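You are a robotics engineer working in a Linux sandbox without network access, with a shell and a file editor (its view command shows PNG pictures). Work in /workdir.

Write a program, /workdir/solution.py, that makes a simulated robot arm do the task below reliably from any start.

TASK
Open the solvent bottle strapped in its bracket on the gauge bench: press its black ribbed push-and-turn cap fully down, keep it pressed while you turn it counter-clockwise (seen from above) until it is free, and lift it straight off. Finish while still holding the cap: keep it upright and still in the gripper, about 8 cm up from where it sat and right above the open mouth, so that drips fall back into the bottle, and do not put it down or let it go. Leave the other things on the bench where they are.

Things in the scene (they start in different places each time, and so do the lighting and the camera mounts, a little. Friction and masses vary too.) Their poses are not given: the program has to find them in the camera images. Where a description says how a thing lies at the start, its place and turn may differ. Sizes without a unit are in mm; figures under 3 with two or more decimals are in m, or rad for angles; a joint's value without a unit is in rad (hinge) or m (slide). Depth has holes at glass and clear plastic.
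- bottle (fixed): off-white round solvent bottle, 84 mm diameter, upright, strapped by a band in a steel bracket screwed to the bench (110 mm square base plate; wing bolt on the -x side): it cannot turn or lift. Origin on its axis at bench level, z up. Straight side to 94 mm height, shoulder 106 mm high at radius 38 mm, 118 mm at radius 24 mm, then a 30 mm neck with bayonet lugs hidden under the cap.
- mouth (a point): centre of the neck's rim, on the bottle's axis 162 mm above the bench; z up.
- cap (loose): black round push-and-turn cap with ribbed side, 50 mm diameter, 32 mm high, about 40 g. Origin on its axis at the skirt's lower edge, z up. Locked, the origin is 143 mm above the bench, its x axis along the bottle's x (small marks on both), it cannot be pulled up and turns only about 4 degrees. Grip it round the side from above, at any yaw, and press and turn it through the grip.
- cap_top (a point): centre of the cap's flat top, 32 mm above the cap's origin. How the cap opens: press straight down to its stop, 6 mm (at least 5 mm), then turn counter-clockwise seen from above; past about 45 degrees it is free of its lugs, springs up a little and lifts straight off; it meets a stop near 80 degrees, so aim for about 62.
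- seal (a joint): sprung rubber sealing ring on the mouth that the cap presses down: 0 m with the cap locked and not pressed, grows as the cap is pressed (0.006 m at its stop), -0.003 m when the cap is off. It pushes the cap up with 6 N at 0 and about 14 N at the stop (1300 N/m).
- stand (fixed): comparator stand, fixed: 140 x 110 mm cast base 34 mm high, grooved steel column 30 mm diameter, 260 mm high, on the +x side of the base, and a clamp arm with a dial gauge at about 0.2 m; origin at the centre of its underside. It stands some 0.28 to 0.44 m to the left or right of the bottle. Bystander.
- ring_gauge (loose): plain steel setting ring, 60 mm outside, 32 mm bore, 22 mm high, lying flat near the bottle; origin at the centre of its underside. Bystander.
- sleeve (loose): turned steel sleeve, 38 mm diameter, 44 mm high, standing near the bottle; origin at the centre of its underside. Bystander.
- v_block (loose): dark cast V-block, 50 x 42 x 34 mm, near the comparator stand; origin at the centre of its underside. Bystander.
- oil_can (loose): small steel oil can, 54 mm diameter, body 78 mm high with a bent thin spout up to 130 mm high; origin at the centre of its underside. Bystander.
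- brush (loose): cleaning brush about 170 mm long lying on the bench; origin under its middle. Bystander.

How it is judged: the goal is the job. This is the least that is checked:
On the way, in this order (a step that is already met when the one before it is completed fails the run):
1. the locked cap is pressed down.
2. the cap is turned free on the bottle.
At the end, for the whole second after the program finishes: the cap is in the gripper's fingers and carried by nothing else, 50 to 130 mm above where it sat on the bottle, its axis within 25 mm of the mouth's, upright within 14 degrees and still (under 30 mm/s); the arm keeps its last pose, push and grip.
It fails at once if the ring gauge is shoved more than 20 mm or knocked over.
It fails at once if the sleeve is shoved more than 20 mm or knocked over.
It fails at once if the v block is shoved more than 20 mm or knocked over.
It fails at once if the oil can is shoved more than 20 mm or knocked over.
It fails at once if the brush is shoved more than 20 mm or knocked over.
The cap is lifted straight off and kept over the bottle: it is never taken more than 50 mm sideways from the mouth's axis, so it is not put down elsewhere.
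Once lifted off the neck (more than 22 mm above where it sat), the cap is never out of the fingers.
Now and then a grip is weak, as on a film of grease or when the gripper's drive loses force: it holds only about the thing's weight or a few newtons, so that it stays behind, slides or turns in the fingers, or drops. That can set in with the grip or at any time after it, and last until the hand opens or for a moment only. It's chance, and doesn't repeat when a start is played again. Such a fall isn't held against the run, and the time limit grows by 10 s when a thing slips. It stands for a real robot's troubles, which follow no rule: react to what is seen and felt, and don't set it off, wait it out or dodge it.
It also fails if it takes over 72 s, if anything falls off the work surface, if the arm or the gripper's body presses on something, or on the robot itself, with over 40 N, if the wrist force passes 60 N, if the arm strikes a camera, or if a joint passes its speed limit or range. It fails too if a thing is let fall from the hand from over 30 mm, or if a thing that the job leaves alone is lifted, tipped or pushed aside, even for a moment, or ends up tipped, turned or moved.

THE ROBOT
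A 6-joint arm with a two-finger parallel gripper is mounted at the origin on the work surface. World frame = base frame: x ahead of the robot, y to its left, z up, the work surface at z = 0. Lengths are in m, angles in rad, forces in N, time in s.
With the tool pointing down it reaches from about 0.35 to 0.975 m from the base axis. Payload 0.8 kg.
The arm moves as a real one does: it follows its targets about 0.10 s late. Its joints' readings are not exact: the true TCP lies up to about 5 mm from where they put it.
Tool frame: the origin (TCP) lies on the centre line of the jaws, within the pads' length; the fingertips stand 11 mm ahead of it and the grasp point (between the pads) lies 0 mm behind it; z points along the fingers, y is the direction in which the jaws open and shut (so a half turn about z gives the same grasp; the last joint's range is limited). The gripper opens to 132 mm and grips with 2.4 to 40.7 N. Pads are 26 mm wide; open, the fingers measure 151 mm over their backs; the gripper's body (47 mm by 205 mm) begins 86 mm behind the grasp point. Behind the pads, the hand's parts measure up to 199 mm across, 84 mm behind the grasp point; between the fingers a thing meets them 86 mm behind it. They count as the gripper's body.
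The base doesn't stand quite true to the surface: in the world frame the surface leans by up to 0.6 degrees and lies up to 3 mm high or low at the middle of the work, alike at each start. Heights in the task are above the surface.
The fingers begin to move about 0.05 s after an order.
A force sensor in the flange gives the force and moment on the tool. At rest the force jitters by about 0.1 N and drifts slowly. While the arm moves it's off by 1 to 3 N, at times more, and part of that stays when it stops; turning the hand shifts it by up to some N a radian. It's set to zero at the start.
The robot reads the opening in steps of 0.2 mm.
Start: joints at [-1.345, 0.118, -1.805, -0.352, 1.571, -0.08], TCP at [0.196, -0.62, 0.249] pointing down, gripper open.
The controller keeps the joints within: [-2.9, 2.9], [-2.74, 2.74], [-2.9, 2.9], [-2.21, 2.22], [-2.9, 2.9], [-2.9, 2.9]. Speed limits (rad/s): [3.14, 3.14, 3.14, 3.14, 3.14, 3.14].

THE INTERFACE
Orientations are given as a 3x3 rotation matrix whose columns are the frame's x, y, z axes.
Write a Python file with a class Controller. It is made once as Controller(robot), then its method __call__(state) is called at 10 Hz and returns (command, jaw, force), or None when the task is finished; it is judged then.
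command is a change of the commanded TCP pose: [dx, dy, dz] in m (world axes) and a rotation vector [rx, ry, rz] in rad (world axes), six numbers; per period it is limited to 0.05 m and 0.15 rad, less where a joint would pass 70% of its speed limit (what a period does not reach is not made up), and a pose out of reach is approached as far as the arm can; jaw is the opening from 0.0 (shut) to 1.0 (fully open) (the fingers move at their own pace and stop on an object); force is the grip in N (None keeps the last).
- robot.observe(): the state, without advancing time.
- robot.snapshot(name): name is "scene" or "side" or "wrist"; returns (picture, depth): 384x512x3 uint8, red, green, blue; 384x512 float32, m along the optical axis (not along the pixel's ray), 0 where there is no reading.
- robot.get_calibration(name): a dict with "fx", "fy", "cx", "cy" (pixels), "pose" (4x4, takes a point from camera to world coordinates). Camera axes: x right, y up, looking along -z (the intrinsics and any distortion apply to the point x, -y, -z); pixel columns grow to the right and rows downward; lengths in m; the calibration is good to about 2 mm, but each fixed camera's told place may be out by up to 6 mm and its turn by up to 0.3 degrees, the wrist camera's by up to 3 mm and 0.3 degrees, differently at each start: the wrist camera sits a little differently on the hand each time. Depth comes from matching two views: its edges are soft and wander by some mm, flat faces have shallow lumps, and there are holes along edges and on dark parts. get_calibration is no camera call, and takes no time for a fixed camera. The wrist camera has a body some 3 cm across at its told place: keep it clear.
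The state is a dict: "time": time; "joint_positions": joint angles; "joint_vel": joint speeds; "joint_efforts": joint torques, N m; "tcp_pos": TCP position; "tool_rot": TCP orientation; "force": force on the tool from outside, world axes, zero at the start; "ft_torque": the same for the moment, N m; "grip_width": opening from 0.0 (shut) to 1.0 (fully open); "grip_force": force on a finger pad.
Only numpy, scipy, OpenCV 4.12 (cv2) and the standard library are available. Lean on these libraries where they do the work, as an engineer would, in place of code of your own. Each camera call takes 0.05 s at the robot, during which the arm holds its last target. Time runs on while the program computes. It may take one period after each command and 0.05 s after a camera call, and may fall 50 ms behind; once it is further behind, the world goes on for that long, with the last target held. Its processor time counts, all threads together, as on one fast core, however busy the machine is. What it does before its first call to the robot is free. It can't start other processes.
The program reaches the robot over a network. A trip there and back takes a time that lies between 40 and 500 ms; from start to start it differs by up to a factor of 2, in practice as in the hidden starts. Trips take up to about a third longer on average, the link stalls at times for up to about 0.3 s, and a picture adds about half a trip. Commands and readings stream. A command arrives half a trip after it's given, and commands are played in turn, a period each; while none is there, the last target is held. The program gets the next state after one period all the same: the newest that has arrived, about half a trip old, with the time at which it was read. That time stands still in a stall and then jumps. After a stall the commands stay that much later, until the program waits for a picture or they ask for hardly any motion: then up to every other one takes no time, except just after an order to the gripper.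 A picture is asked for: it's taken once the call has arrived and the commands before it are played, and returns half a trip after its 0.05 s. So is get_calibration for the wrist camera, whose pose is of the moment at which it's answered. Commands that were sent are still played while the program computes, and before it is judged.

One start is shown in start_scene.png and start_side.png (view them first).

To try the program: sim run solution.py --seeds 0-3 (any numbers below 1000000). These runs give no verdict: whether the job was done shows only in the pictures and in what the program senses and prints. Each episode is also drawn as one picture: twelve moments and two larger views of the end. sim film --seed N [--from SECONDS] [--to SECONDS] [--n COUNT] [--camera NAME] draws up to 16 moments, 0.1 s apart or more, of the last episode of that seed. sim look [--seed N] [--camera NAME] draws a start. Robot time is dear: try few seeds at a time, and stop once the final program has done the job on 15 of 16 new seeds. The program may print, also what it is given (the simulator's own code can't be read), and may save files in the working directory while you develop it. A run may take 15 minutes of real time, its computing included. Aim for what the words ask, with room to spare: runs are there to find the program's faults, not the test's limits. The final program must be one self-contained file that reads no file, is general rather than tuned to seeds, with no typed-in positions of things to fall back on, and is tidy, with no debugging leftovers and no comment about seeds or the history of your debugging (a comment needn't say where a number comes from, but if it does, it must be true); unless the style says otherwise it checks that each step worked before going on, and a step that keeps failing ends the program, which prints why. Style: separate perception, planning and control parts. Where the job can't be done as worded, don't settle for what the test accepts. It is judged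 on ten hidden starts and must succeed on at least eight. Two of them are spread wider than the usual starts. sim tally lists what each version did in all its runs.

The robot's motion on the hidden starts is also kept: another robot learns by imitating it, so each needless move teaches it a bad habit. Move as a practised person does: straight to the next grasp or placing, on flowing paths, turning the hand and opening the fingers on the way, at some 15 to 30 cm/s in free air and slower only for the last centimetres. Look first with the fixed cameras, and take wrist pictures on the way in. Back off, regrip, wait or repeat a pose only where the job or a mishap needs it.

View /workdir/start_scene.png

View /workdir/start_side.png

```bash
cd /workdir; ls -la; sim --help; sim run --help; sim look --help; sim film --help; python3 -V
```

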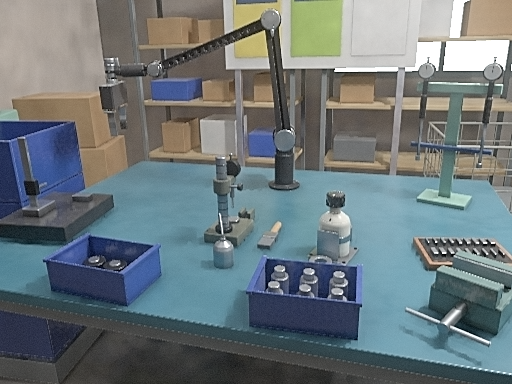

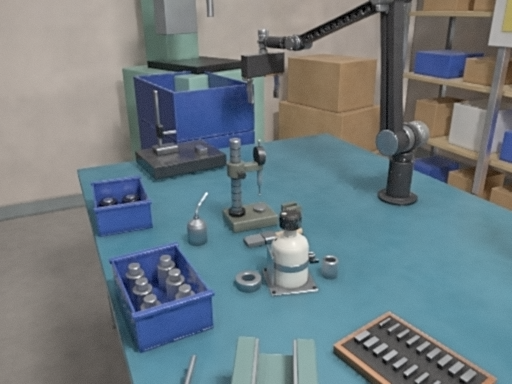

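```text
total 584
drwxr-xr-x  3 agent agent   4096 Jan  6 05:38 .
drwxr-xr-x 23 root  root    4096 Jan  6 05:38 ..
drwxr-xr-x  2 agent agent   4096 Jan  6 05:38 pics
-rw-r--r--  1 agent agent 309950 Jan  1  1970 start_scene.png
-rw-r--r--  1 agent agent 274029 Jan  1  1970 start_side.png
usage: sim [-h] {run,look,film,tally} ...

positional arguments:
  {run,look,film,tally}

options:
  -h, --help            show this help message and exit
usage: sim run [-h] [--seeds SEEDS] [--film] program

positional arguments:
  program

options:
  -h, --help     show this help message and exit
  --seeds SEEDS
  --film
usage: sim look [-h] [--seed SEED] [--camera CAMERA]

options:
  -h, --help       show this help message and exit
  --seed SEED
  --camera CAMERA
usage: sim film [-h] [--seed SEED] [--from START] [--to STOP] [--n N]
                [--camera CAMERA]

options:
  -h, --help       show this help message and exit
  --seed SEED
  --from START
  --to STOP
  --n N
  --camera CAMERA
Python 3.13.15
```

```bash
cd /workdir; ls pics; for s in 1 2 3; do sim look --seed $s; done; sim look --seed 0 --camera wrist; ls pics; python3 -c "import numpy,scipy,cv2;print(scipy.__version__); import matplotlib"
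```

```text
picture: /workdir/pics/look_1.png
picture: /workdir/pics/look_2.png
picture: /workdir/pics/look_3.png
picture: /workdir/pics/look_4.png
look_1.png
look_2.png
look_3.png
look_4.png
1.16.1
Traceback (most recent call last):
  File "<string>", line 1, in <module>
    import numpy,scipy,cv2;print(scipy.__version__); import matplotlib
                                                     ^^^^^^^^^^^^^^^^^
ModuleNotFoundError: No module named 'matplotlib'
```

View /workdir/pics/look_1.png

View /workdir/pics/look_2.png

View /workdir/pics/look_3.png

View /workdir/pics/look_4.png

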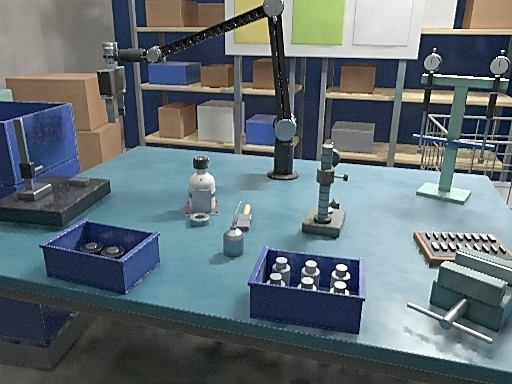

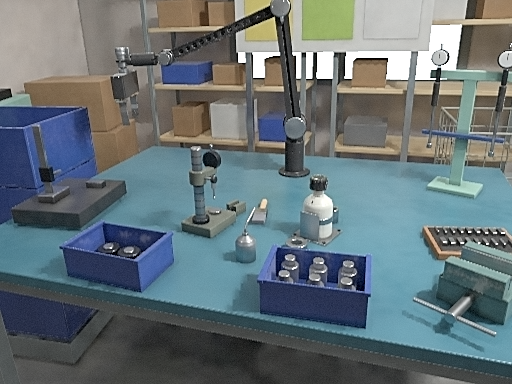

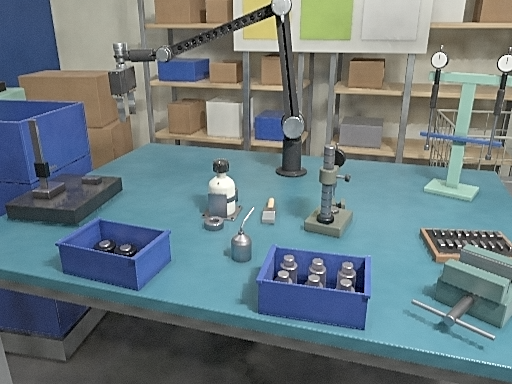

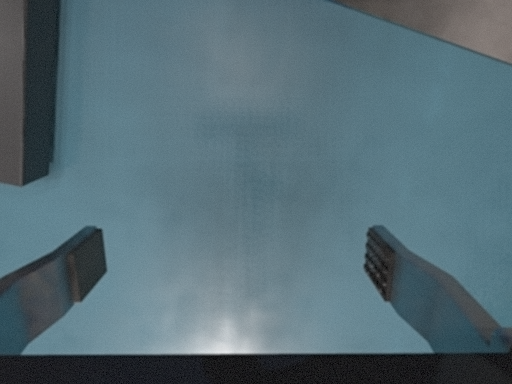

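```bash
cd /workdir; mkdir -p data; cat > grab.py <<'E'
import numpy as np, pickle, time, os
class Controller:
    def __init__(s, robot):
        s.r=robot
    def __call__(s, st):
        d={'st':st}
        for n in ('scene','side','wrist'):
            d[n]=s.r.snapshot(n)+(s.r.get_calibration(n),)
            print(n,s.r.observe()['time'])
        k=len(os.listdir('/workdir/data'))
        pickle.dump(d,open(f'/workdir/data/g{k}.pkl','wb'))
        if k==0:
            np.set_printoptions(precision=4,suppress=True)
            print(st)
            for n in ('scene','side','wrist'): print(d[n][2])
        return None
E
sim run grab.py --seeds 0-5; ls data
```

```text
seed 0: ran (2.85 s)
  peaks (forces smoothed over 0.04 s; joint_speed as a share of its limit): {'wrist_N': 0.6, 'joint_speed': 0.01}
  printed:
    scene 0.2667
    side 0.7167
    wrist 1.4333
    {'time': 0.0, 'joint_positions': array([-1.3448,  0.1256, -1.8056, -0.3367,  1.5678, -0.0801]), 'joint_vel': array([ 0.0016, -0.0109,  0.0265, -0.0399,  0.0023, -0.0015]), 'joint_efforts': array([  0.0129, -12.1629,  14.1627,  -1.7673,  -0.0033,   0.0066]), 'tcp_pos': array([ 0.1943, -0.6166,  0.2415]), 'tool_rot': array([[ 0.3012, -0.9535, -0.0082],
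           [-0.9532, -0.3014,  0.0225],
           [-0.0239,  0.0011, -0.9997]]), 'force': array([0., 0., 0.]), 'ft_torque': array([-0.    , -0.0006,  0.0004]), 'grip_force': 0.0, 'grip_width': 0.9994257216261144}
    {'fx': 439.20154612118415, 'fy': 439.20154612118415, 'cx': 248.58429760959007, 'cy': 190.91270596461231, 'pose': array([[-0.3057, -0.3475,  0.8865,  1.6622],
           [ 0.9521, -0.1229,  0.2801,  0.3619],
           [ 0.0116,  0.9296,  0.3684,  0.5948],
           [ 0.    ,  0.    ,  0.    ,  1.    ]])}
    {'fx': 442.3369255938068, 'fy': 442.3369255938068, 'cx': 252.40712301668887, 'cy': 185.63822239142408, 'pose': array([[-0.9087, -0.1401,  0.3932,  1.0114],
           [ 0.4168, -0.3542,  0.8372,  1.012 ],
           [ 0.0219,  0.9246,  0.3802,  0.589 ],
           [ 0.    ,  0.    ,  0.    ,  1.    ]])}
    {'fx': 350.2214736332878, 'fy': 350.2214736332878, 'cx': 252.91256015276838, 'cy': 190.83505544076664, 'pose': array([[-0.9537,  0.2892,  0.083 ,  0.2096],
           [-0.3008, -0.9166, -0.2634, -0.692 ],
           [-0.    , -0.2762,  0.9611,  0.3965],
           [ 0.    ,  0.    ,  0.    ,  1.    ]])}
seed 1: ran (3.11 s)
  peaks (forces smoothed over 0.04 s; joint_speed as a share of its limit): {'wrist_N': 0.6, 'joint_speed': 0.01}
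  printed:
    scene 0.3667
    side 0.8083
    wrist 1.6583
seed 2: ran (3.03 s)
  peaks (forces smoothed over 0.04 s; joint_speed as a share of its limit): {'wrist_N': 0.6, 'joint_speed': 0.01}
  printed:
    scene 0.3
    side 0.8
    wrist 1.6
seed 3: ran (3.91 s)
  peaks (forces smoothed over 0.04 s; joint_speed as a share of its limit): {'wrist_N': 0.6, 'joint_speed': 0.01}
  printed:
    scene 0.5083
    side 1.1667
    wrist 2.4
seed 4: ran (3.87 s)
  peaks (forces smoothed over 0.04 s; joint_speed as a share of its limit): {'wrist_N': 0.6, 'joint_speed': 0.01}
  printed:
    scene 0.45
    side 1.275
    wrist 2.35
seed 5: ran (3.07 s)
  peaks (forces smoothed over 0.04 s; joint_speed as a share of its limit): {'wrist_N': 0.6, 'joint_speed': 0.01}
  printed:
    scene 0.4667
    side 0.9333
    wrist 1.625
6 run
g0.pkl
g1.pkl
g2.pkl
g3.pkl
g4.pkl
g5.pkl
```

```bash
cd /workdir; cat > viz.py <<'E'
import numpy as np, pickle, cv2
np.set_printoptions(precision=4,suppress=True)
def cloud(dep,c):
    v,u=np.mgrid[:dep.shape[0],:dep.shape[1]]
    p=np.stack([(u-c['cx'])/c['fx']*dep,-(v-c['cy'])/c['fy']*dep,-dep],-1)
    return p@c['pose'][:3,:3].T+c['pose'][:3,3]
if __name__=='__main__':
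  rows=[]
  for k in (0,1):
    d=pickle.load(open(f'data/g{k}.pkl','rb'))
    row=[]
    for n in ('scene','side'):
        im,dep,c=d[n]; P=cloud(dep,c)
        h=cv2.applyColorMap(np.clip((P[...,2]+.02)/.32*255,0,255).astype(np.uint8),cv2.COLORMAP_TURBO); h[dep==0]=0
        row.append(h)
    top=np.zeros((384,512),np.float32)-1
    for n in ('scene','side'):
        im,dep,c=d[n]; P=cloud(dep,c)[dep>0]
        P=P[P[:,2]<.45]
        i=(P[:,0]/.003).astype(int); j=((P[:,1]+.77)/.003).astype(int); ok=(i>=0)&(i<384)&(j>=0)&(j<512)
        np.maximum.at(top,(i[ok],j[ok]),P[ok,2])
    h=cv2.applyColorMap(np.clip((top+.02)/.32*255,0,255).astype(np.uint8),cv2.COLORMAP_TURBO); h[top==-1]=0
    rows.append(np.hstack(row+[h]))
    st=d['st'];T=np.eye(4);T[:3,:3]=st['tool_rot'];T[:3,3]=st['tcp_pos'];print(np.linalg.inv(T)@d['wrist'][2]['pose'], st['tcp_pos'],st['joint_positions'])
  cv2.imwrite('pics/v.png',np.vstack(rows))
E
python3 viz.py
```

View /workdir/pics/v.png

```text
[[-0.0005  0.9674  0.2531  0.0728]
 [ 1.      0.0002  0.0012  0.0083]
 [ 0.0011  0.2531 -0.9674 -0.1568]
 [ 0.      0.      0.      1.    ]] [ 0.1943 -0.6166  0.2415] [-1.3448  0.1256 -1.8056 -0.3367  1.5678 -0.0801]
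[[-0.0005  0.9672  0.254   0.0727]
 [ 1.      0.0002  0.0013  0.0083]
 [ 0.0012  0.254  -0.9672 -0.1564]
 [ 0.      0.      0.      1.    ]] [ 0.1943 -0.6166  0.2415] [-1.3448  0.1257 -1.8056 -0.3367  1.5678 -0.08  ]
```

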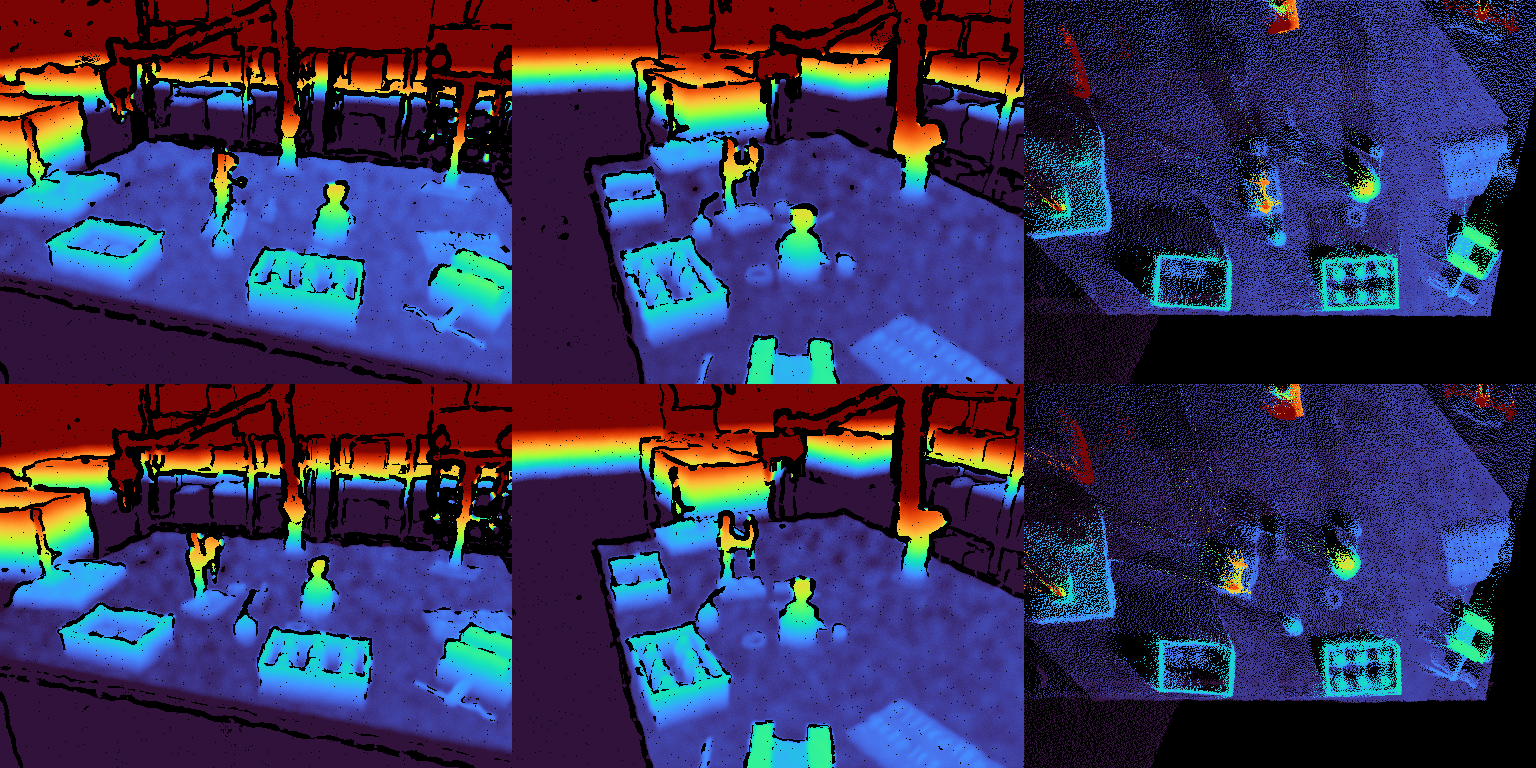

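```bash
cd /workdir; cat > perc.py <<'E'
import cv2
import numpy as np
from scipy.optimize import least_squares
from scipy import ndimage

BOTTLE_PROFILE = np.array([[0.0, 0.042], [0.094, 0.042], [0.106, 0.038], [0.118, 0.024],
                           [0.128, 0.015], [0.142, 0.015], [0.143, 0.025], [0.175, 0.025]])
REACH = (0.30, 1.0)

def back_project(depth, cal):
    v, u = np.mgrid[:depth.shape[0], :depth.shape[1]]
    local = np.stack([(u - cal["cx"]) / cal["fx"] * depth, (cal["cy"] - v) / cal["fy"] * depth, -depth], -1)
    return local @ cal["pose"][:3, :3].T + cal["pose"][:3, 3]

def bench_cloud(picture, depth, cal):
    valid = depth > 0
    pts = back_project(depth, cal)[valid]
    grey = cv2.cvtColor(picture, cv2.COLOR_RGB2GRAY)[valid]
    reach = np.hypot(pts[:, 0], pts[:, 1])
    keep = (reach > 0.2) & (reach < 1.1) & (pts[:, 0] > 0) & (pts[:, 2] > -0.06) & (pts[:, 2] < 0.45)
    pts, grey = pts[keep], grey[keep]
    low = pts[pts[:, 2] < 0.06][::7]
    A = np.c_[low[:, :2], np.ones(len(low))]
    plane = np.array([0, 0, np.median(low[:, 2])])
    for tol in (0.02, 0.01, 0.006, 0.006):
        near = np.abs(A @ plane - low[:, 2]) < tol
        plane = np.linalg.lstsq(A[near], low[near, 2], rcond=None)[0]
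    print(plane, plane@[.6,0,1])
    eye = cal["pose"][:3, 3]
    scale = eye[2]/(eye[2]-plane@[.6,0,1])
    pts[:, 2] -= pts[:, :2] @ plane[:2] + plane[2]
    return pts, grey
E
cat > t.py <<'E'
from perc import *
import pickle
np.set_printoptions(precision=4,suppress=True)
rows=[]
for k in range(6):
    d=pickle.load(open(f'data/g{k}.pkl','rb')); row=[]
    for n in('scene','side'):
        P,g=bench_cloud(*d[n])
        m=(P[:,2]>.1)&(P[:,2]<.18)&(g>150)&(P[:,0]>.35)&(P[:,0]<.8)&(abs(P[:,1])<.4)
        c=np.median(P[m,:2],0)
        for it in range(3):
            Q=P[(np.hypot(*(P[:,:2]-c).T)<.065)&(P[:,2]>.03)&(P[:,2]<.17)]
            c=least_squares(lambda c:np.hypot(*(Q[:,:2]-c).T)-np.interp(Q[:,2],*BOTTLE_PROFILE.T),c,loss='soft_l1',f_scale=.003).x
        print(k,n,c,len(Q))
        r=np.hypot(*(P[:,:2]-c).T); m=(r<.1)&(P[:,2]<.25)
        im=np.zeros((300,120,3),np.uint8)+np.uint8([80,0,0])
        im[(270-P[m,2]*1000).astype(int).clip(0,299),(r[m]*1000).astype(int)]=g[m,None]
        cv2.polylines(im,[np.c_[BOTTLE_PROFILE[:,1]*1000,270-BOTTLE_PROFILE[:,0]*1000].astype(np.int32)],False,(0,0,255))
        rows.append(im)
cv2.imwrite('pics/v.png',np.hstack(rows))
E
python3 t.py
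```

View /workdir/pics/v.png

```text
[-0.0071  0.0066  0.0095] 0.0052103405014660275
0 scene [0.5559 0.2498] 1285
[-0.0052  0.0048 -0.0021] -0.005247219560959379
0 side [0.5582 0.2522] 1922
[-0.0039  0.0066 -0.0021] -0.004441616993389112
1 scene [0.5275 0.188 ] 1096
[ 0.0019  0.0043 -0.0034] -0.0022737731982981294
1 side [0.5374 0.1922] 1546
[-0.0018  0.0046 -0.0007] -0.001792057837480944
2 scene [ 0.4251 -0.1848] 792
[-0.0037  0.0004  0.0049] 0.0027073021091457185
2 side [ 0.4255 -0.1773] 858
[-0.0016  0.0017 -0.0027] -0.003691278659571102
3 scene [ 0.4588 -0.133 ] 736
[-0.0009 -0.0027  0.0056] 0.005068476698979497
3 side [ 0.4636 -0.1231] 970
[-0.0051 -0.      0.0092] 0.006162304876692901
4 scene [ 0.5853 -0.2424] 997
[0.0001 0.0059 0.0008] 0.0008728782591148133
4 side [ 0.5783 -0.2284] 380
[-0.0079  0.0038  0.0139] 0.009123755690308134
5 scene [0.5936 0.2174] 1254
[-0.006   0.0052 -0.0007] -0.004309346310130401
5 side [0.5912 0.2178] 1838
```

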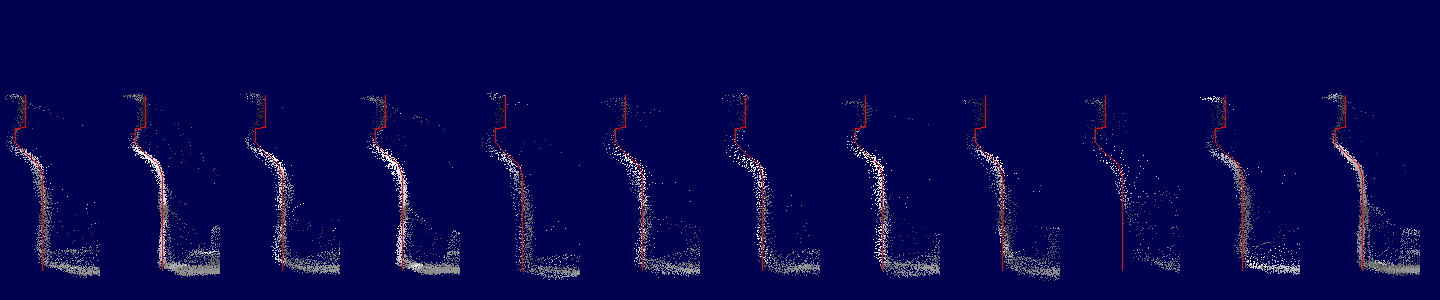

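```bash
cd /workdir; cat > base.py <<'E'
import cv2
import numpy as np
from scipy import ndimage
from scipy.optimize import least_squares
from scipy.spatial import cKDTree
from scipy.spatial.transform import Rotation

PERIOD = 0.1
CAP_RADIUS = 0.025
CAP_TOP = 0.175
BOTTLE_PROFILE = np.array([[0.0, 0.042], [0.094, 0.042], [0.106, 0.038], [0.118, 0.024],
                           [0.128, 0.015], [0.142, 0.015], [0.143, 0.025], [0.175, 0.025]])
UP = np.array([0.0, 0.0, 1.0])

def back_project(depth, cal):
    v, u = np.mgrid[:depth.shape[0], :depth.shape[1]]
    local = np.stack([(u - cal["cx"]) / cal["fx"] * depth, (cal["cy"] - v) / cal["fy"] * depth, -depth], -1)
    return local @ cal["pose"][:3, :3].T + cal["pose"][:3, 3]

def bench_cloud(picture, depth, cal):
    valid = depth > 0
    pts = back_project(depth, cal)[valid]
    grey = cv2.cvtColor(picture, cv2.COLOR_RGB2GRAY)[valid]
    reach = np.hypot(pts[:, 0], pts[:, 1])
    keep = (reach > 0.2) & (reach < 1.1) & (pts[:, 0] > 0) & (pts[:, 2] > -0.06) & (pts[:, 2] < 0.40)
    pts, grey = pts[keep], grey[keep]
    low = pts[pts[:, 2] < 0.06][::7]
    design = np.c_[low[:, :2], np.ones(len(low))]
    plane = np.array([0.0, 0.0, np.median(low[:, 2])])
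    for tolerance in (0.02, 0.01, 0.006, 0.006):
        near = np.abs(design @ plane - low[:, 2]) < tolerance
        plane = np.linalg.lstsq(design[near], low[near, 2], rcond=None)[0]
    pts[:, 2] -= pts[:, :2] @ plane[:2] + plane[2]
    above = pts[:, 2] > 0.03
    return np.c_[pts[above], grey[above]]

def profile_error(axis, pts):
    return np.hypot(*(pts[:, :2] - axis).T) - np.interp(pts[:, 2], *BOTTLE_PROFILE.T)

def find_bottle(cloud):
    cell = 0.01
    at_cap = cloud[(cloud[:, 2] > 0.145) & (cloud[:, 2] < 0.185)]
    counts, xs, ys = np.histogram2d(at_cap[:, 0], at_cap[:, 1], [np.arange(0, 1.1, cell), np.arange(-1.1, 1.1, cell)])
    counts = ndimage.gaussian_filter(counts, 1.5)
    peaks = np.argwhere((counts == ndimage.maximum_filter(counts, 7)) & (counts > 0.5))
    out=[]
    for i, j in peaks:
        axis = np.array([xs[i], ys[j]]) + cell / 2
        near = cloud[np.hypot(*(cloud[:, :2] - axis).T) < 0.075]
        body = near[near[:, 2] < CAP_TOP - 0.005]
        if len(body) < 100: continue
        axis = least_squares(profile_error, axis, args=(body,), loss="cauchy", f_scale=0.005, max_nfev=15).x
        on = body[np.abs(profile_error(axis, body)) < 0.01]
        shoulder = on[(on[:, 2] > 0.09) & (on[:, 2] < 0.125), 3]
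        cap = on[on[:, 2] > 0.145, 3]
        if min(len(shoulder), len(cap)) < 10: continue
        taller = np.sum(near[:, 2] > CAP_TOP + 0.02)
        contrast = 1 - np.median(cap) / np.median(shoulder)
        share = len(on) / (len(body) + 3 * taller)
        out.append((share*contrast,share,contrast,len(on),axis))
    return sorted(out,key=lambda o:-o[0])

def obstacles(cloud, hand, axis):
    pts = cloud[cloud[:, 2] > 0.10, :3]
    own = (np.hypot(*(pts[:, :2] - hand[:2]).T) < 0.16) & (pts[:, 2] > hand[2] - 0.05)
    pts = pts[~own & (np.hypot(*(pts[:, :2] - axis).T) > 0.07)]
    cells, counts = np.unique(np.round(pts / 0.015).astype(int), axis=0, return_counts=True)
    return cells[counts >= 4] * 0.015

def bezier(points, n=60):
    t = np.linspace(0, 1, n)[:, None]
    a, b, c, d = points
    return (1 - t) ** 3 * a + 3 * t * (1 - t) ** 2 * b + 3 * t ** 2 * (1 - t) * c + t ** 3 * d

def is_clear(path, obs):
    apart = np.linalg.norm(path[:, None, :2] - obs[None, :, :2], axis=2)
    over = obs[None, :, 2] - path[:, None, 2]
    return not np.any(((apart < 0.10) & (over > -0.05)) | ((apart < 0.14) & (over > 0.045)))

def plan_approach(start, goal, obs):
    span = (goal - start) * [1, 1, 0]
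    for rise in np.arange(0.04, 0.34, 0.02):
        path = bezier([start, start + 0.3 * span + 0.7 * rise * UP, goal - 0.12 * span + rise * UP, goal])
        if is_clear(path, obs):
            return path
    return None

def progress(length, speed, ramp):
    n = int(np.ceil(max(length / speed + ramp, 2 * ramp) / PERIOD))
    t = (np.arange(n) + 0.5) * PERIOD
    pace = np.sin(np.pi / 2 * np.clip(np.minimum(t, n * PERIOD - t) / ramp, 0, 1)) ** 2
    return np.cumsum(pace) / pace.sum()

def down(yaw):
    return Rotation.from_euler("z", yaw) * Rotation.from_euler("x", np.pi)
E
cat > t.py <<'E'
from base import *
import pickle,time
np.set_printoptions(precision=3,suppress=True)
for k in range(6):
    d=pickle.load(open(f'data/g{k}.pkl','rb')); t=time.time()
    C=np.vstack([bench_cloud(*d[n]) for n in('scene','side')])
    o=find_bottle(C)
    for x in o[:3]: print(k,np.array(x[:4]),x[4])
    ob=obstacles(C,d['st']['tcp_pos'],o[0][4])
    p=plan_approach(d['st']['tcp_pos'],np.r_[o[0][4],.22],ob)
    print('   ',len(ob),p[:,2].max(),time.time()-t, ob[(abs(ob[:,1])<.45)&(ob[:,0]<.8)][:,2].max())
E
python3 t.py
cp base.py probe.py; cat >> probe.py <<'E'
import pickle,os
class Controller:
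    def __init__(s, robot):
        s.r=robot; s.g=s.run(); s.log=[]
    def __call__(s, st):
        s.st=st; s.log.append(dict(st,cmd=getattr(s,'pos',None)))
        return next(s.g,None)
    def run(s):
        hand=s.st['tcp_pos']
        C=np.vstack([bench_cloud(*s.r.snapshot(n),s.r.get_calibration(n)) for n in('scene','side')])
        cal0=s.r.get_calibration('wrist'); st0=s.r.observe()
        axis=find_bottle(C)[0][4]
        s.pos=st0['tcp_pos'].copy(); R0=s.rot=Rotation.from_matrix(st0['tool_rot'])
        path=plan_approach(s.pos,np.r_[axis,.225],obstacles(C,hand,axis))
        arc=np.r_[0,np.cumsum(np.linalg.norm(np.diff(path,axis=0),axis=1))]
        turn=(down(np.arctan2(axis[1],axis[0])-.54)*R0.inv()).as_rotvec()
        for f in progress(arc[-1],.28,.7):
            p=np.array([np.interp(f*arc[-1],arc,c) for c in path.T]); R=Rotation.from_rotvec(f*turn)*R0
            c=np.r_[p-s.pos,(R*s.rot.inv()).as_rotvec()]; s.pos,s.rot=p,R
            yield c,.68,30
        shots=[]
        for i in range(2):
            im=s.r.snapshot('wrist'); a=s.r.observe(); cal=s.r.get_calibration('wrist'); b=s.r.observe()
            shots.append((im,a,cal,b)); print(a['time'],a['tcp_pos']-s.pos,b['time'],b['tcp_pos']-s.pos,(Rotation.from_matrix(b['tool_rot'])*s.rot.inv()).as_rotvec())
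        pickle.dump(dict(shots=shots,cal0=cal0,st0=st0,axis=axis,log=s.log),open(f'/workdir/data/p{int(axis[0]*1000)}.pkl','wb'))
E
sim run probe.py --seeds 0-2; ls data
```

```text
0 [   0.712    0.968    0.735 3090.   ] [0.557 0.252]
0 [  0.099   0.335   0.294 623.   ] [ 0.612 -0.674]
0 [  0.067   0.304   0.22  785.   ] [ 0.598 -0.049]
    748 0.2819996349632523 0.0913240909576416 0.255
1 [   0.642    0.892    0.721 2354.   ] [0.533 0.193]
1 [  0.166   0.332   0.5   629.   ] [ 0.617 -0.663]
1 [  0.025   0.097   0.259 204.   ] [0.032 0.633]
    849 0.25756116295170467 0.07557010650634766 0.255
2 [   0.631    0.864    0.731 1424.   ] [ 0.425 -0.178]
2 [  0.181   0.345   0.525 735.   ] [ 0.624 -0.667]
2 [   0.087    0.313    0.277 1026.   ] [0.463 0.22 ]
    862 0.2575581286284746 0.07263350486755371 0.255
3 [   0.628    0.879    0.714 1497.   ] [ 0.46  -0.123]
3 [  0.188   0.327   0.576 642.   ] [ 0.619 -0.666]
3 [  0.001   0.1     0.006 223.   ] [0.021 0.58 ]
    894 0.25755476672764177 0.07425212860107422 0.255
4 [   0.593    0.833    0.712 1163.   ] [ 0.584 -0.241]
4 [  0.117   0.337   0.345 654.   ] [ 0.623 -0.662]
4 [  0.041   0.135   0.304 476.   ] [ 0.23  -0.842]
    934 0.25756972850324683 0.06993651390075684 0.255
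5 [   0.594    0.947    0.627 2929.   ] [0.592 0.218]
5 [  0.216   0.322   0.671 674.   ] [ 0.623 -0.671]
5 [  0.06    0.291   0.207 736.   ] [ 0.577 -0.15 ]
    770 0.28198393777102376 0.07232522964477539 0.255
seed 0: ran (8.08 s, 0.07 s of it while the program computed)
  peaks (forces smoothed over 0.04 s; joint_speed as a share of its limit): {'wrist_N': 2.11, 'joint_speed': 0.3}
  printed:
    5.6167 [ 5.03875612e-05 -1.76688005e-03  8.42775277e-03] 5.9167 [ 0.00089326 -0.00239674  0.0082988 ] [-0.00182823 -0.02454303  0.001568  ]
    6.3833 [ 0.0014812 -0.00354    0.0082749] 6.6583 [ 0.00150087 -0.00359598  0.00827919] [-0.00201943 -0.024646   -0.00051566]
seed 1: ran (6.91 s, 0.07 s of it while the program computed)
  peaks (forces smoothed over 0.04 s; joint_speed as a share of its limit): {'wrist_N': 1.64, 'joint_speed': 0.19}
  printed:
    4.3083 [ 0.00148821 -0.00321402  0.00909332] 4.625 [ 0.00182274 -0.00261532  0.00827554] [-0.01767903 -0.01616762  0.00081439]
    5.125 [ 0.00159501 -0.00309524  0.00818666] 5.4667 [ 0.00158929 -0.00311285  0.00820482] [-0.01755754 -0.01617405 -0.00042653]
seed 2: ran (8.16 s, 0.07 s of it while the program computed)
  peaks (forces smoothed over 0.04 s; joint_speed as a share of its limit): {'wrist_N': 2.25, 'joint_speed': 0.22}
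  printed:
    5.6417 [-0.00051712  0.00200626  0.00734095] 5.9083 [ 0.00099085 -0.00232658  0.00731841] [-0.00704399 -0.02294835  0.00261561]
    6.3917 [ 0.00127557 -0.00272452  0.00731802] 6.7167 [ 0.00131898 -0.00279271  0.00736458] [-0.00249511 -0.02206069 -0.00055954]
seed 0 drawn, picture: /workdir/pics/film_9_0.png
seed 1 drawn, picture: /workdir/pics/film_9_1.png
seed 2 drawn, picture: /workdir/pics/film_9_2.png
3 run
g0.pkl
g1.pkl
g2.pkl
g3.pkl
g4.pkl
g5.pkl
p425.pkl
p532.pkl
p557.pkl
```

```bash
cd /workdir; cat > t.py <<'E'
from base import *
import pickle,glob
np.set_printoptions(precision=4,suppress=True,linewidth=200)
rows=[]
for f in sorted(glob.glob('data/p*.pkl')):
    d=pickle.load(open(f,'rb'))
    print(d['st0']['time'],d['st0']['tcp_pos'],d['st0']['tool_rot'][:,2],d['log'][0]['tcp_pos'])
    for st,cal in [(d['st0'],d['cal0'])]+[(s[3],s[2]) for s in d['shots']]:
        T=np.eye(4);T[:3,:3]=st['tool_rot'];T[:3,3]=st['tcp_pos'];H=np.linalg.inv(T)@cal['pose'];print('  ',H[:3,3],H[:3,2],st['tool_rot'][:,2])
    (im,dep),a,cal,b=d['shots'][1]
    P=back_project(dep,cal)
    h=cv2.applyColorMap(np.clip((P[...,2]-.1)/.1*255,0,255).astype(np.uint8),cv2.COLORMAP_TURBO); h[dep==0]=0
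    rows.append(np.vstack([im[...,::-1],h]))
for l in d['log']: print(round(l['time'],2),l['tcp_pos'],l['cmd'],l['tool_rot'][:,2],l['force'])
cv2.imwrite('pics/v.png',np.hstack(rows))
E
python3 t.py
```

View /workdir/pics/v.png

View /workdir/pics/film_9_0.png

```text
1.2 [ 0.1943 -0.6164  0.2412] [-0.0083  0.0232 -0.9997] [ 0.1943 -0.6166  0.2415]
   [ 0.0727  0.0083 -0.1565] [ 0.2539  0.0012 -0.9672] [-0.0083  0.0232 -0.9997]
   [ 0.0728  0.0083 -0.1567] [ 0.2534  0.0012 -0.9674] [ 0.0162 -0.0177 -0.9997]
   [ 0.0728  0.0083 -0.1566] [ 0.2535  0.0011 -0.9673] [ 0.0162 -0.0176 -0.9997]
1.075 [ 0.1944 -0.617   0.2421] [-0.0078  0.021  -0.9997] [ 0.1943 -0.6166  0.2415]
   [ 0.0727  0.0083 -0.1567] [ 0.2534  0.0011 -0.9674] [-0.0078  0.021  -0.9997]
   [ 0.0728  0.0083 -0.1566] [ 0.2535  0.0014 -0.9673] [ 0.023  -0.007  -0.9997]
   [ 0.0728  0.0083 -0.1567] [ 0.2534  0.0012 -0.9674] [ 0.0221 -0.0025 -0.9998]
0.9917 [ 0.1942 -0.6164  0.2411] [-0.0083  0.0234 -0.9997] [ 0.1943 -0.6166  0.2415]
   [ 0.0727  0.0083 -0.1566] [ 0.2535  0.0012 -0.9673] [-0.0083  0.0234 -0.9997]
   [ 0.0727  0.0082 -0.1566] [ 0.2535  0.0012 -0.9673] [ 0.0245 -0.0018 -0.9997]
   [ 0.0727  0.0083 -0.1566] [ 0.2535  0.0012 -0.9673] [ 0.0246 -0.002  -0.9997]
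0.0 [ 0.1943 -0.6166  0.2415] None [-0.0082  0.0225 -0.9997] [0. 0. 0.]
1.11 [ 0.1943 -0.6168  0.2418] [ 0.1944 -0.6161  0.2412] [-0.008   0.0218 -0.9997] [ 0.2626  0.2178 -0.2149]
1.27 [ 0.1944 -0.617   0.242 ] [ 0.1955 -0.6133  0.2418] [-0.0079  0.0212 -0.9997] [ 0.1947 -0.1139  0.2466]
1.35 [ 0.1942 -0.6165  0.2412] [ 0.1985 -0.6061  0.2433] [-0.0083  0.0232 -0.9997] [-0.2235 -0.0082 -0.4065]
1.46 [ 0.1943 -0.6169  0.2419] [ 0.2038 -0.5934  0.2458] [-0.0079  0.0215 -0.9997] [ 0.053  -0.0027 -0.2424]
1.53 [ 0.1944 -0.617   0.2421] [ 0.2115 -0.5752  0.2492] [-0.0073  0.0197 -0.9998] [-0.3983  0.1903 -0.5378]
1.62 [ 0.1945 -0.6167  0.2471] [ 0.221  -0.5525  0.2531] [-0.0037  0.0099 -0.9999] [0.349  0.6653 0.4046]
1.74 [ 0.198  -0.6079  0.2542] [ 0.2315 -0.5272  0.2571] [-0.0014 -0.0011 -1.    ] [0.3144 0.2875 0.0766]
1.82 [ 0.2064 -0.5949  0.2554] [ 0.2422 -0.5016  0.2608] [ 0.0082  0.0017 -1.    ] [-0.5504  0.353  -1.5877]
1.93 [ 0.2142 -0.5744  0.26  ] [ 0.253  -0.476   0.2641] [ 0.0016 -0.0022 -1.    ] [ 0.9714  0.4113 -0.4575]
2.02 [ 0.2233 -0.5532  0.264 ] [ 0.2637 -0.4503  0.2671] [ 0.0018 -0.0035 -1.    ] [-0.9968 -0.333  -0.0857]
2.14 [ 0.2372 -0.5215  0.2693] [ 0.2744 -0.4246  0.2698] [ 0.0029 -0.0047 -1.    ] [-2.4575  1.3548 -0.1369]
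2.26 [ 0.25   -0.4916  0.2737] [ 0.2852 -0.3989  0.2723] [ 0.0039 -0.0056 -1.    ] [-1.4817  1.805   0.9913]
2.37 [ 0.267  -0.4695  0.2762] [ 0.296  -0.3732  0.2745] [ 0.0278  0.003  -0.9996] [-0.1035  0.9231 -0.7885]
2.42 [ 0.2632 -0.4614  0.2764] [ 0.3067 -0.3474  0.2765] [-0.0056 -0.0093 -0.9999] [-3.7078 -0.7052 -0.5289]
2.54 [ 0.2724 -0.4327  0.2803] [ 0.3175 -0.3217  0.2783] [-0.002  -0.0103 -0.9999] [-6.8323 -0.9323  0.0565]
2.66 [ 0.2892 -0.4001  0.2833] [ 0.3283 -0.2959  0.2798] [ 0.0073 -0.0067 -1.    ] [-2.6314  0.1603 -0.474 ]
2.74 [ 0.3013 -0.3763  0.2853] [ 0.3391 -0.2701  0.2811] [ 0.0163 -0.0021 -0.9999] [-2.158   2.1099 -2.5117]
2.84 [ 0.3124 -0.3498  0.2875] [ 0.3499 -0.2443  0.2821] [ 0.0174 -0.002  -0.9998] [-3.4838 -0.3758 -0.2123]
2.92 [ 0.3193 -0.3312  0.2889] [ 0.3607 -0.2185  0.283 ] [ 0.0148 -0.0044 -0.9999] [-1.8432  0.2043 -0.7545]
3.02 [ 0.3298 -0.3039  0.2906] [ 0.3715 -0.1927  0.2836] [ 0.012  -0.0076 -0.9999] [-3.798  -1.9959  1.91  ]
3.14 [ 0.3421 -0.2737  0.2923] [ 0.3823 -0.1669  0.284 ] [ 0.013  -0.008  -0.9999] [-4.2475 -0.4721 -0.1195]
3.24 [ 0.3527 -0.2479  0.2934] [ 0.3931 -0.141   0.2841] [ 0.014  -0.0082 -0.9999] [-3.5873 -1.1033  0.2355]
3.34 [ 0.3634 -0.2219  0.2943] [ 0.4039 -0.1152  0.284 ] [ 0.0154 -0.0079 -0.9998] [-4.4255 -1.9799 -1.1573]
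3.4 [ 0.3696 -0.2067  0.2947] [ 0.4147 -0.0894  0.2836] [ 0.0164 -0.0074 -0.9998] [-5.8166 -1.3318  0.5965]
3.55 [ 0.3856 -0.1678  0.2954] [ 0.4254 -0.0636  0.283 ] [ 0.0181 -0.0066 -0.9998] [-4.5353 -1.9314 -1.9442]
3.62 [ 0.3926 -0.1504  0.2955] [ 0.4362 -0.0378  0.282 ] [ 0.0186 -0.0063 -0.9998] [-5.8559 -1.4305 -2.1547]
3.75 [ 0.4053 -0.1151  0.295 ] [ 0.447  -0.012   0.2807] [ 0.0188 -0.0052 -0.9998] [-5.4441 -0.8666 -0.6841]
3.79 [ 0.4091 -0.104   0.2938] [0.4578 0.0138 0.2791] [ 0.0178 -0.0044 -0.9998] [-5.5602 -2.1565  0.3553]
3.96 [ 0.4238 -0.0601  0.2874] [0.4686 0.0395 0.2771] [ 0.0093 -0.0016 -1.    ] [-6.6375 -0.0396 -1.1131]
4.04 [ 0.4328 -0.0388  0.287 ] [0.4793 0.0653 0.2746] [ 0.0112 -0.0021 -0.9999] [-6.5311 -1.5331  0.8426]
4.12 [ 0.4407 -0.0196  0.2864] [0.4901 0.0909 0.2716] [ 0.012  -0.0023 -0.9999] [-5.5016 -3.0015 -0.0532]
4.26 [0.4554 0.0168 0.2841] [0.5008 0.1165 0.268 ] [ 0.0125 -0.0015 -0.9999] [-6.2244 -3.1601  0.7255]
4.33 [0.4633 0.036  0.2827] [0.5114 0.142  0.2636] [ 0.013  -0.0017 -0.9999] [-7.7954 -1.8327 -0.345 ]
4.44 [0.4746 0.0638 0.2803] [0.522  0.1674 0.2583] [ 0.0136 -0.0011 -0.9999] [-7.1518 -2.6695 -0.4841]
4.55 [0.4852 0.092  0.2773] [0.5324 0.1922 0.2518] [ 0.0132  0.0072 -0.9999] [-6.3782 -0.5798 -1.7614]
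4.67 [0.4974 0.1194 0.2735] [0.5416 0.2142 0.2446] [ 0.0149  0.0006 -0.9999] [-7.4414 -3.8857 -1.3299]
4.73 [0.5044 0.1355 0.2707] [0.5488 0.2314 0.2372] [ 0.0157 -0.0024 -0.9999] [-6.7677 -3.5296  0.8202]
4.85 [0.5165 0.1653 0.265 ] [0.5536 0.2429 0.231 ] [ 0.0164 -0.0012 -0.9999] [-7.6517 -4.1759 -1.1585]
4.94 [0.5256 0.1887 0.2594] [0.5563 0.2492 0.2269] [ 0.016   0.0028 -0.9999] [-6.907  -2.5573  0.912 ]
5.05 [0.5348 0.2138 0.2517] [0.5572 0.2515 0.2252] [ 0.0146  0.008  -0.9999] [-8.2252 -3.3354 -0.9248]
5.11 [0.5393 0.2242 0.2474] [0.5574 0.2518 0.225 ] [ 0.015   0.0063 -0.9999] [-9.7466 -3.334  -1.709 ]
```

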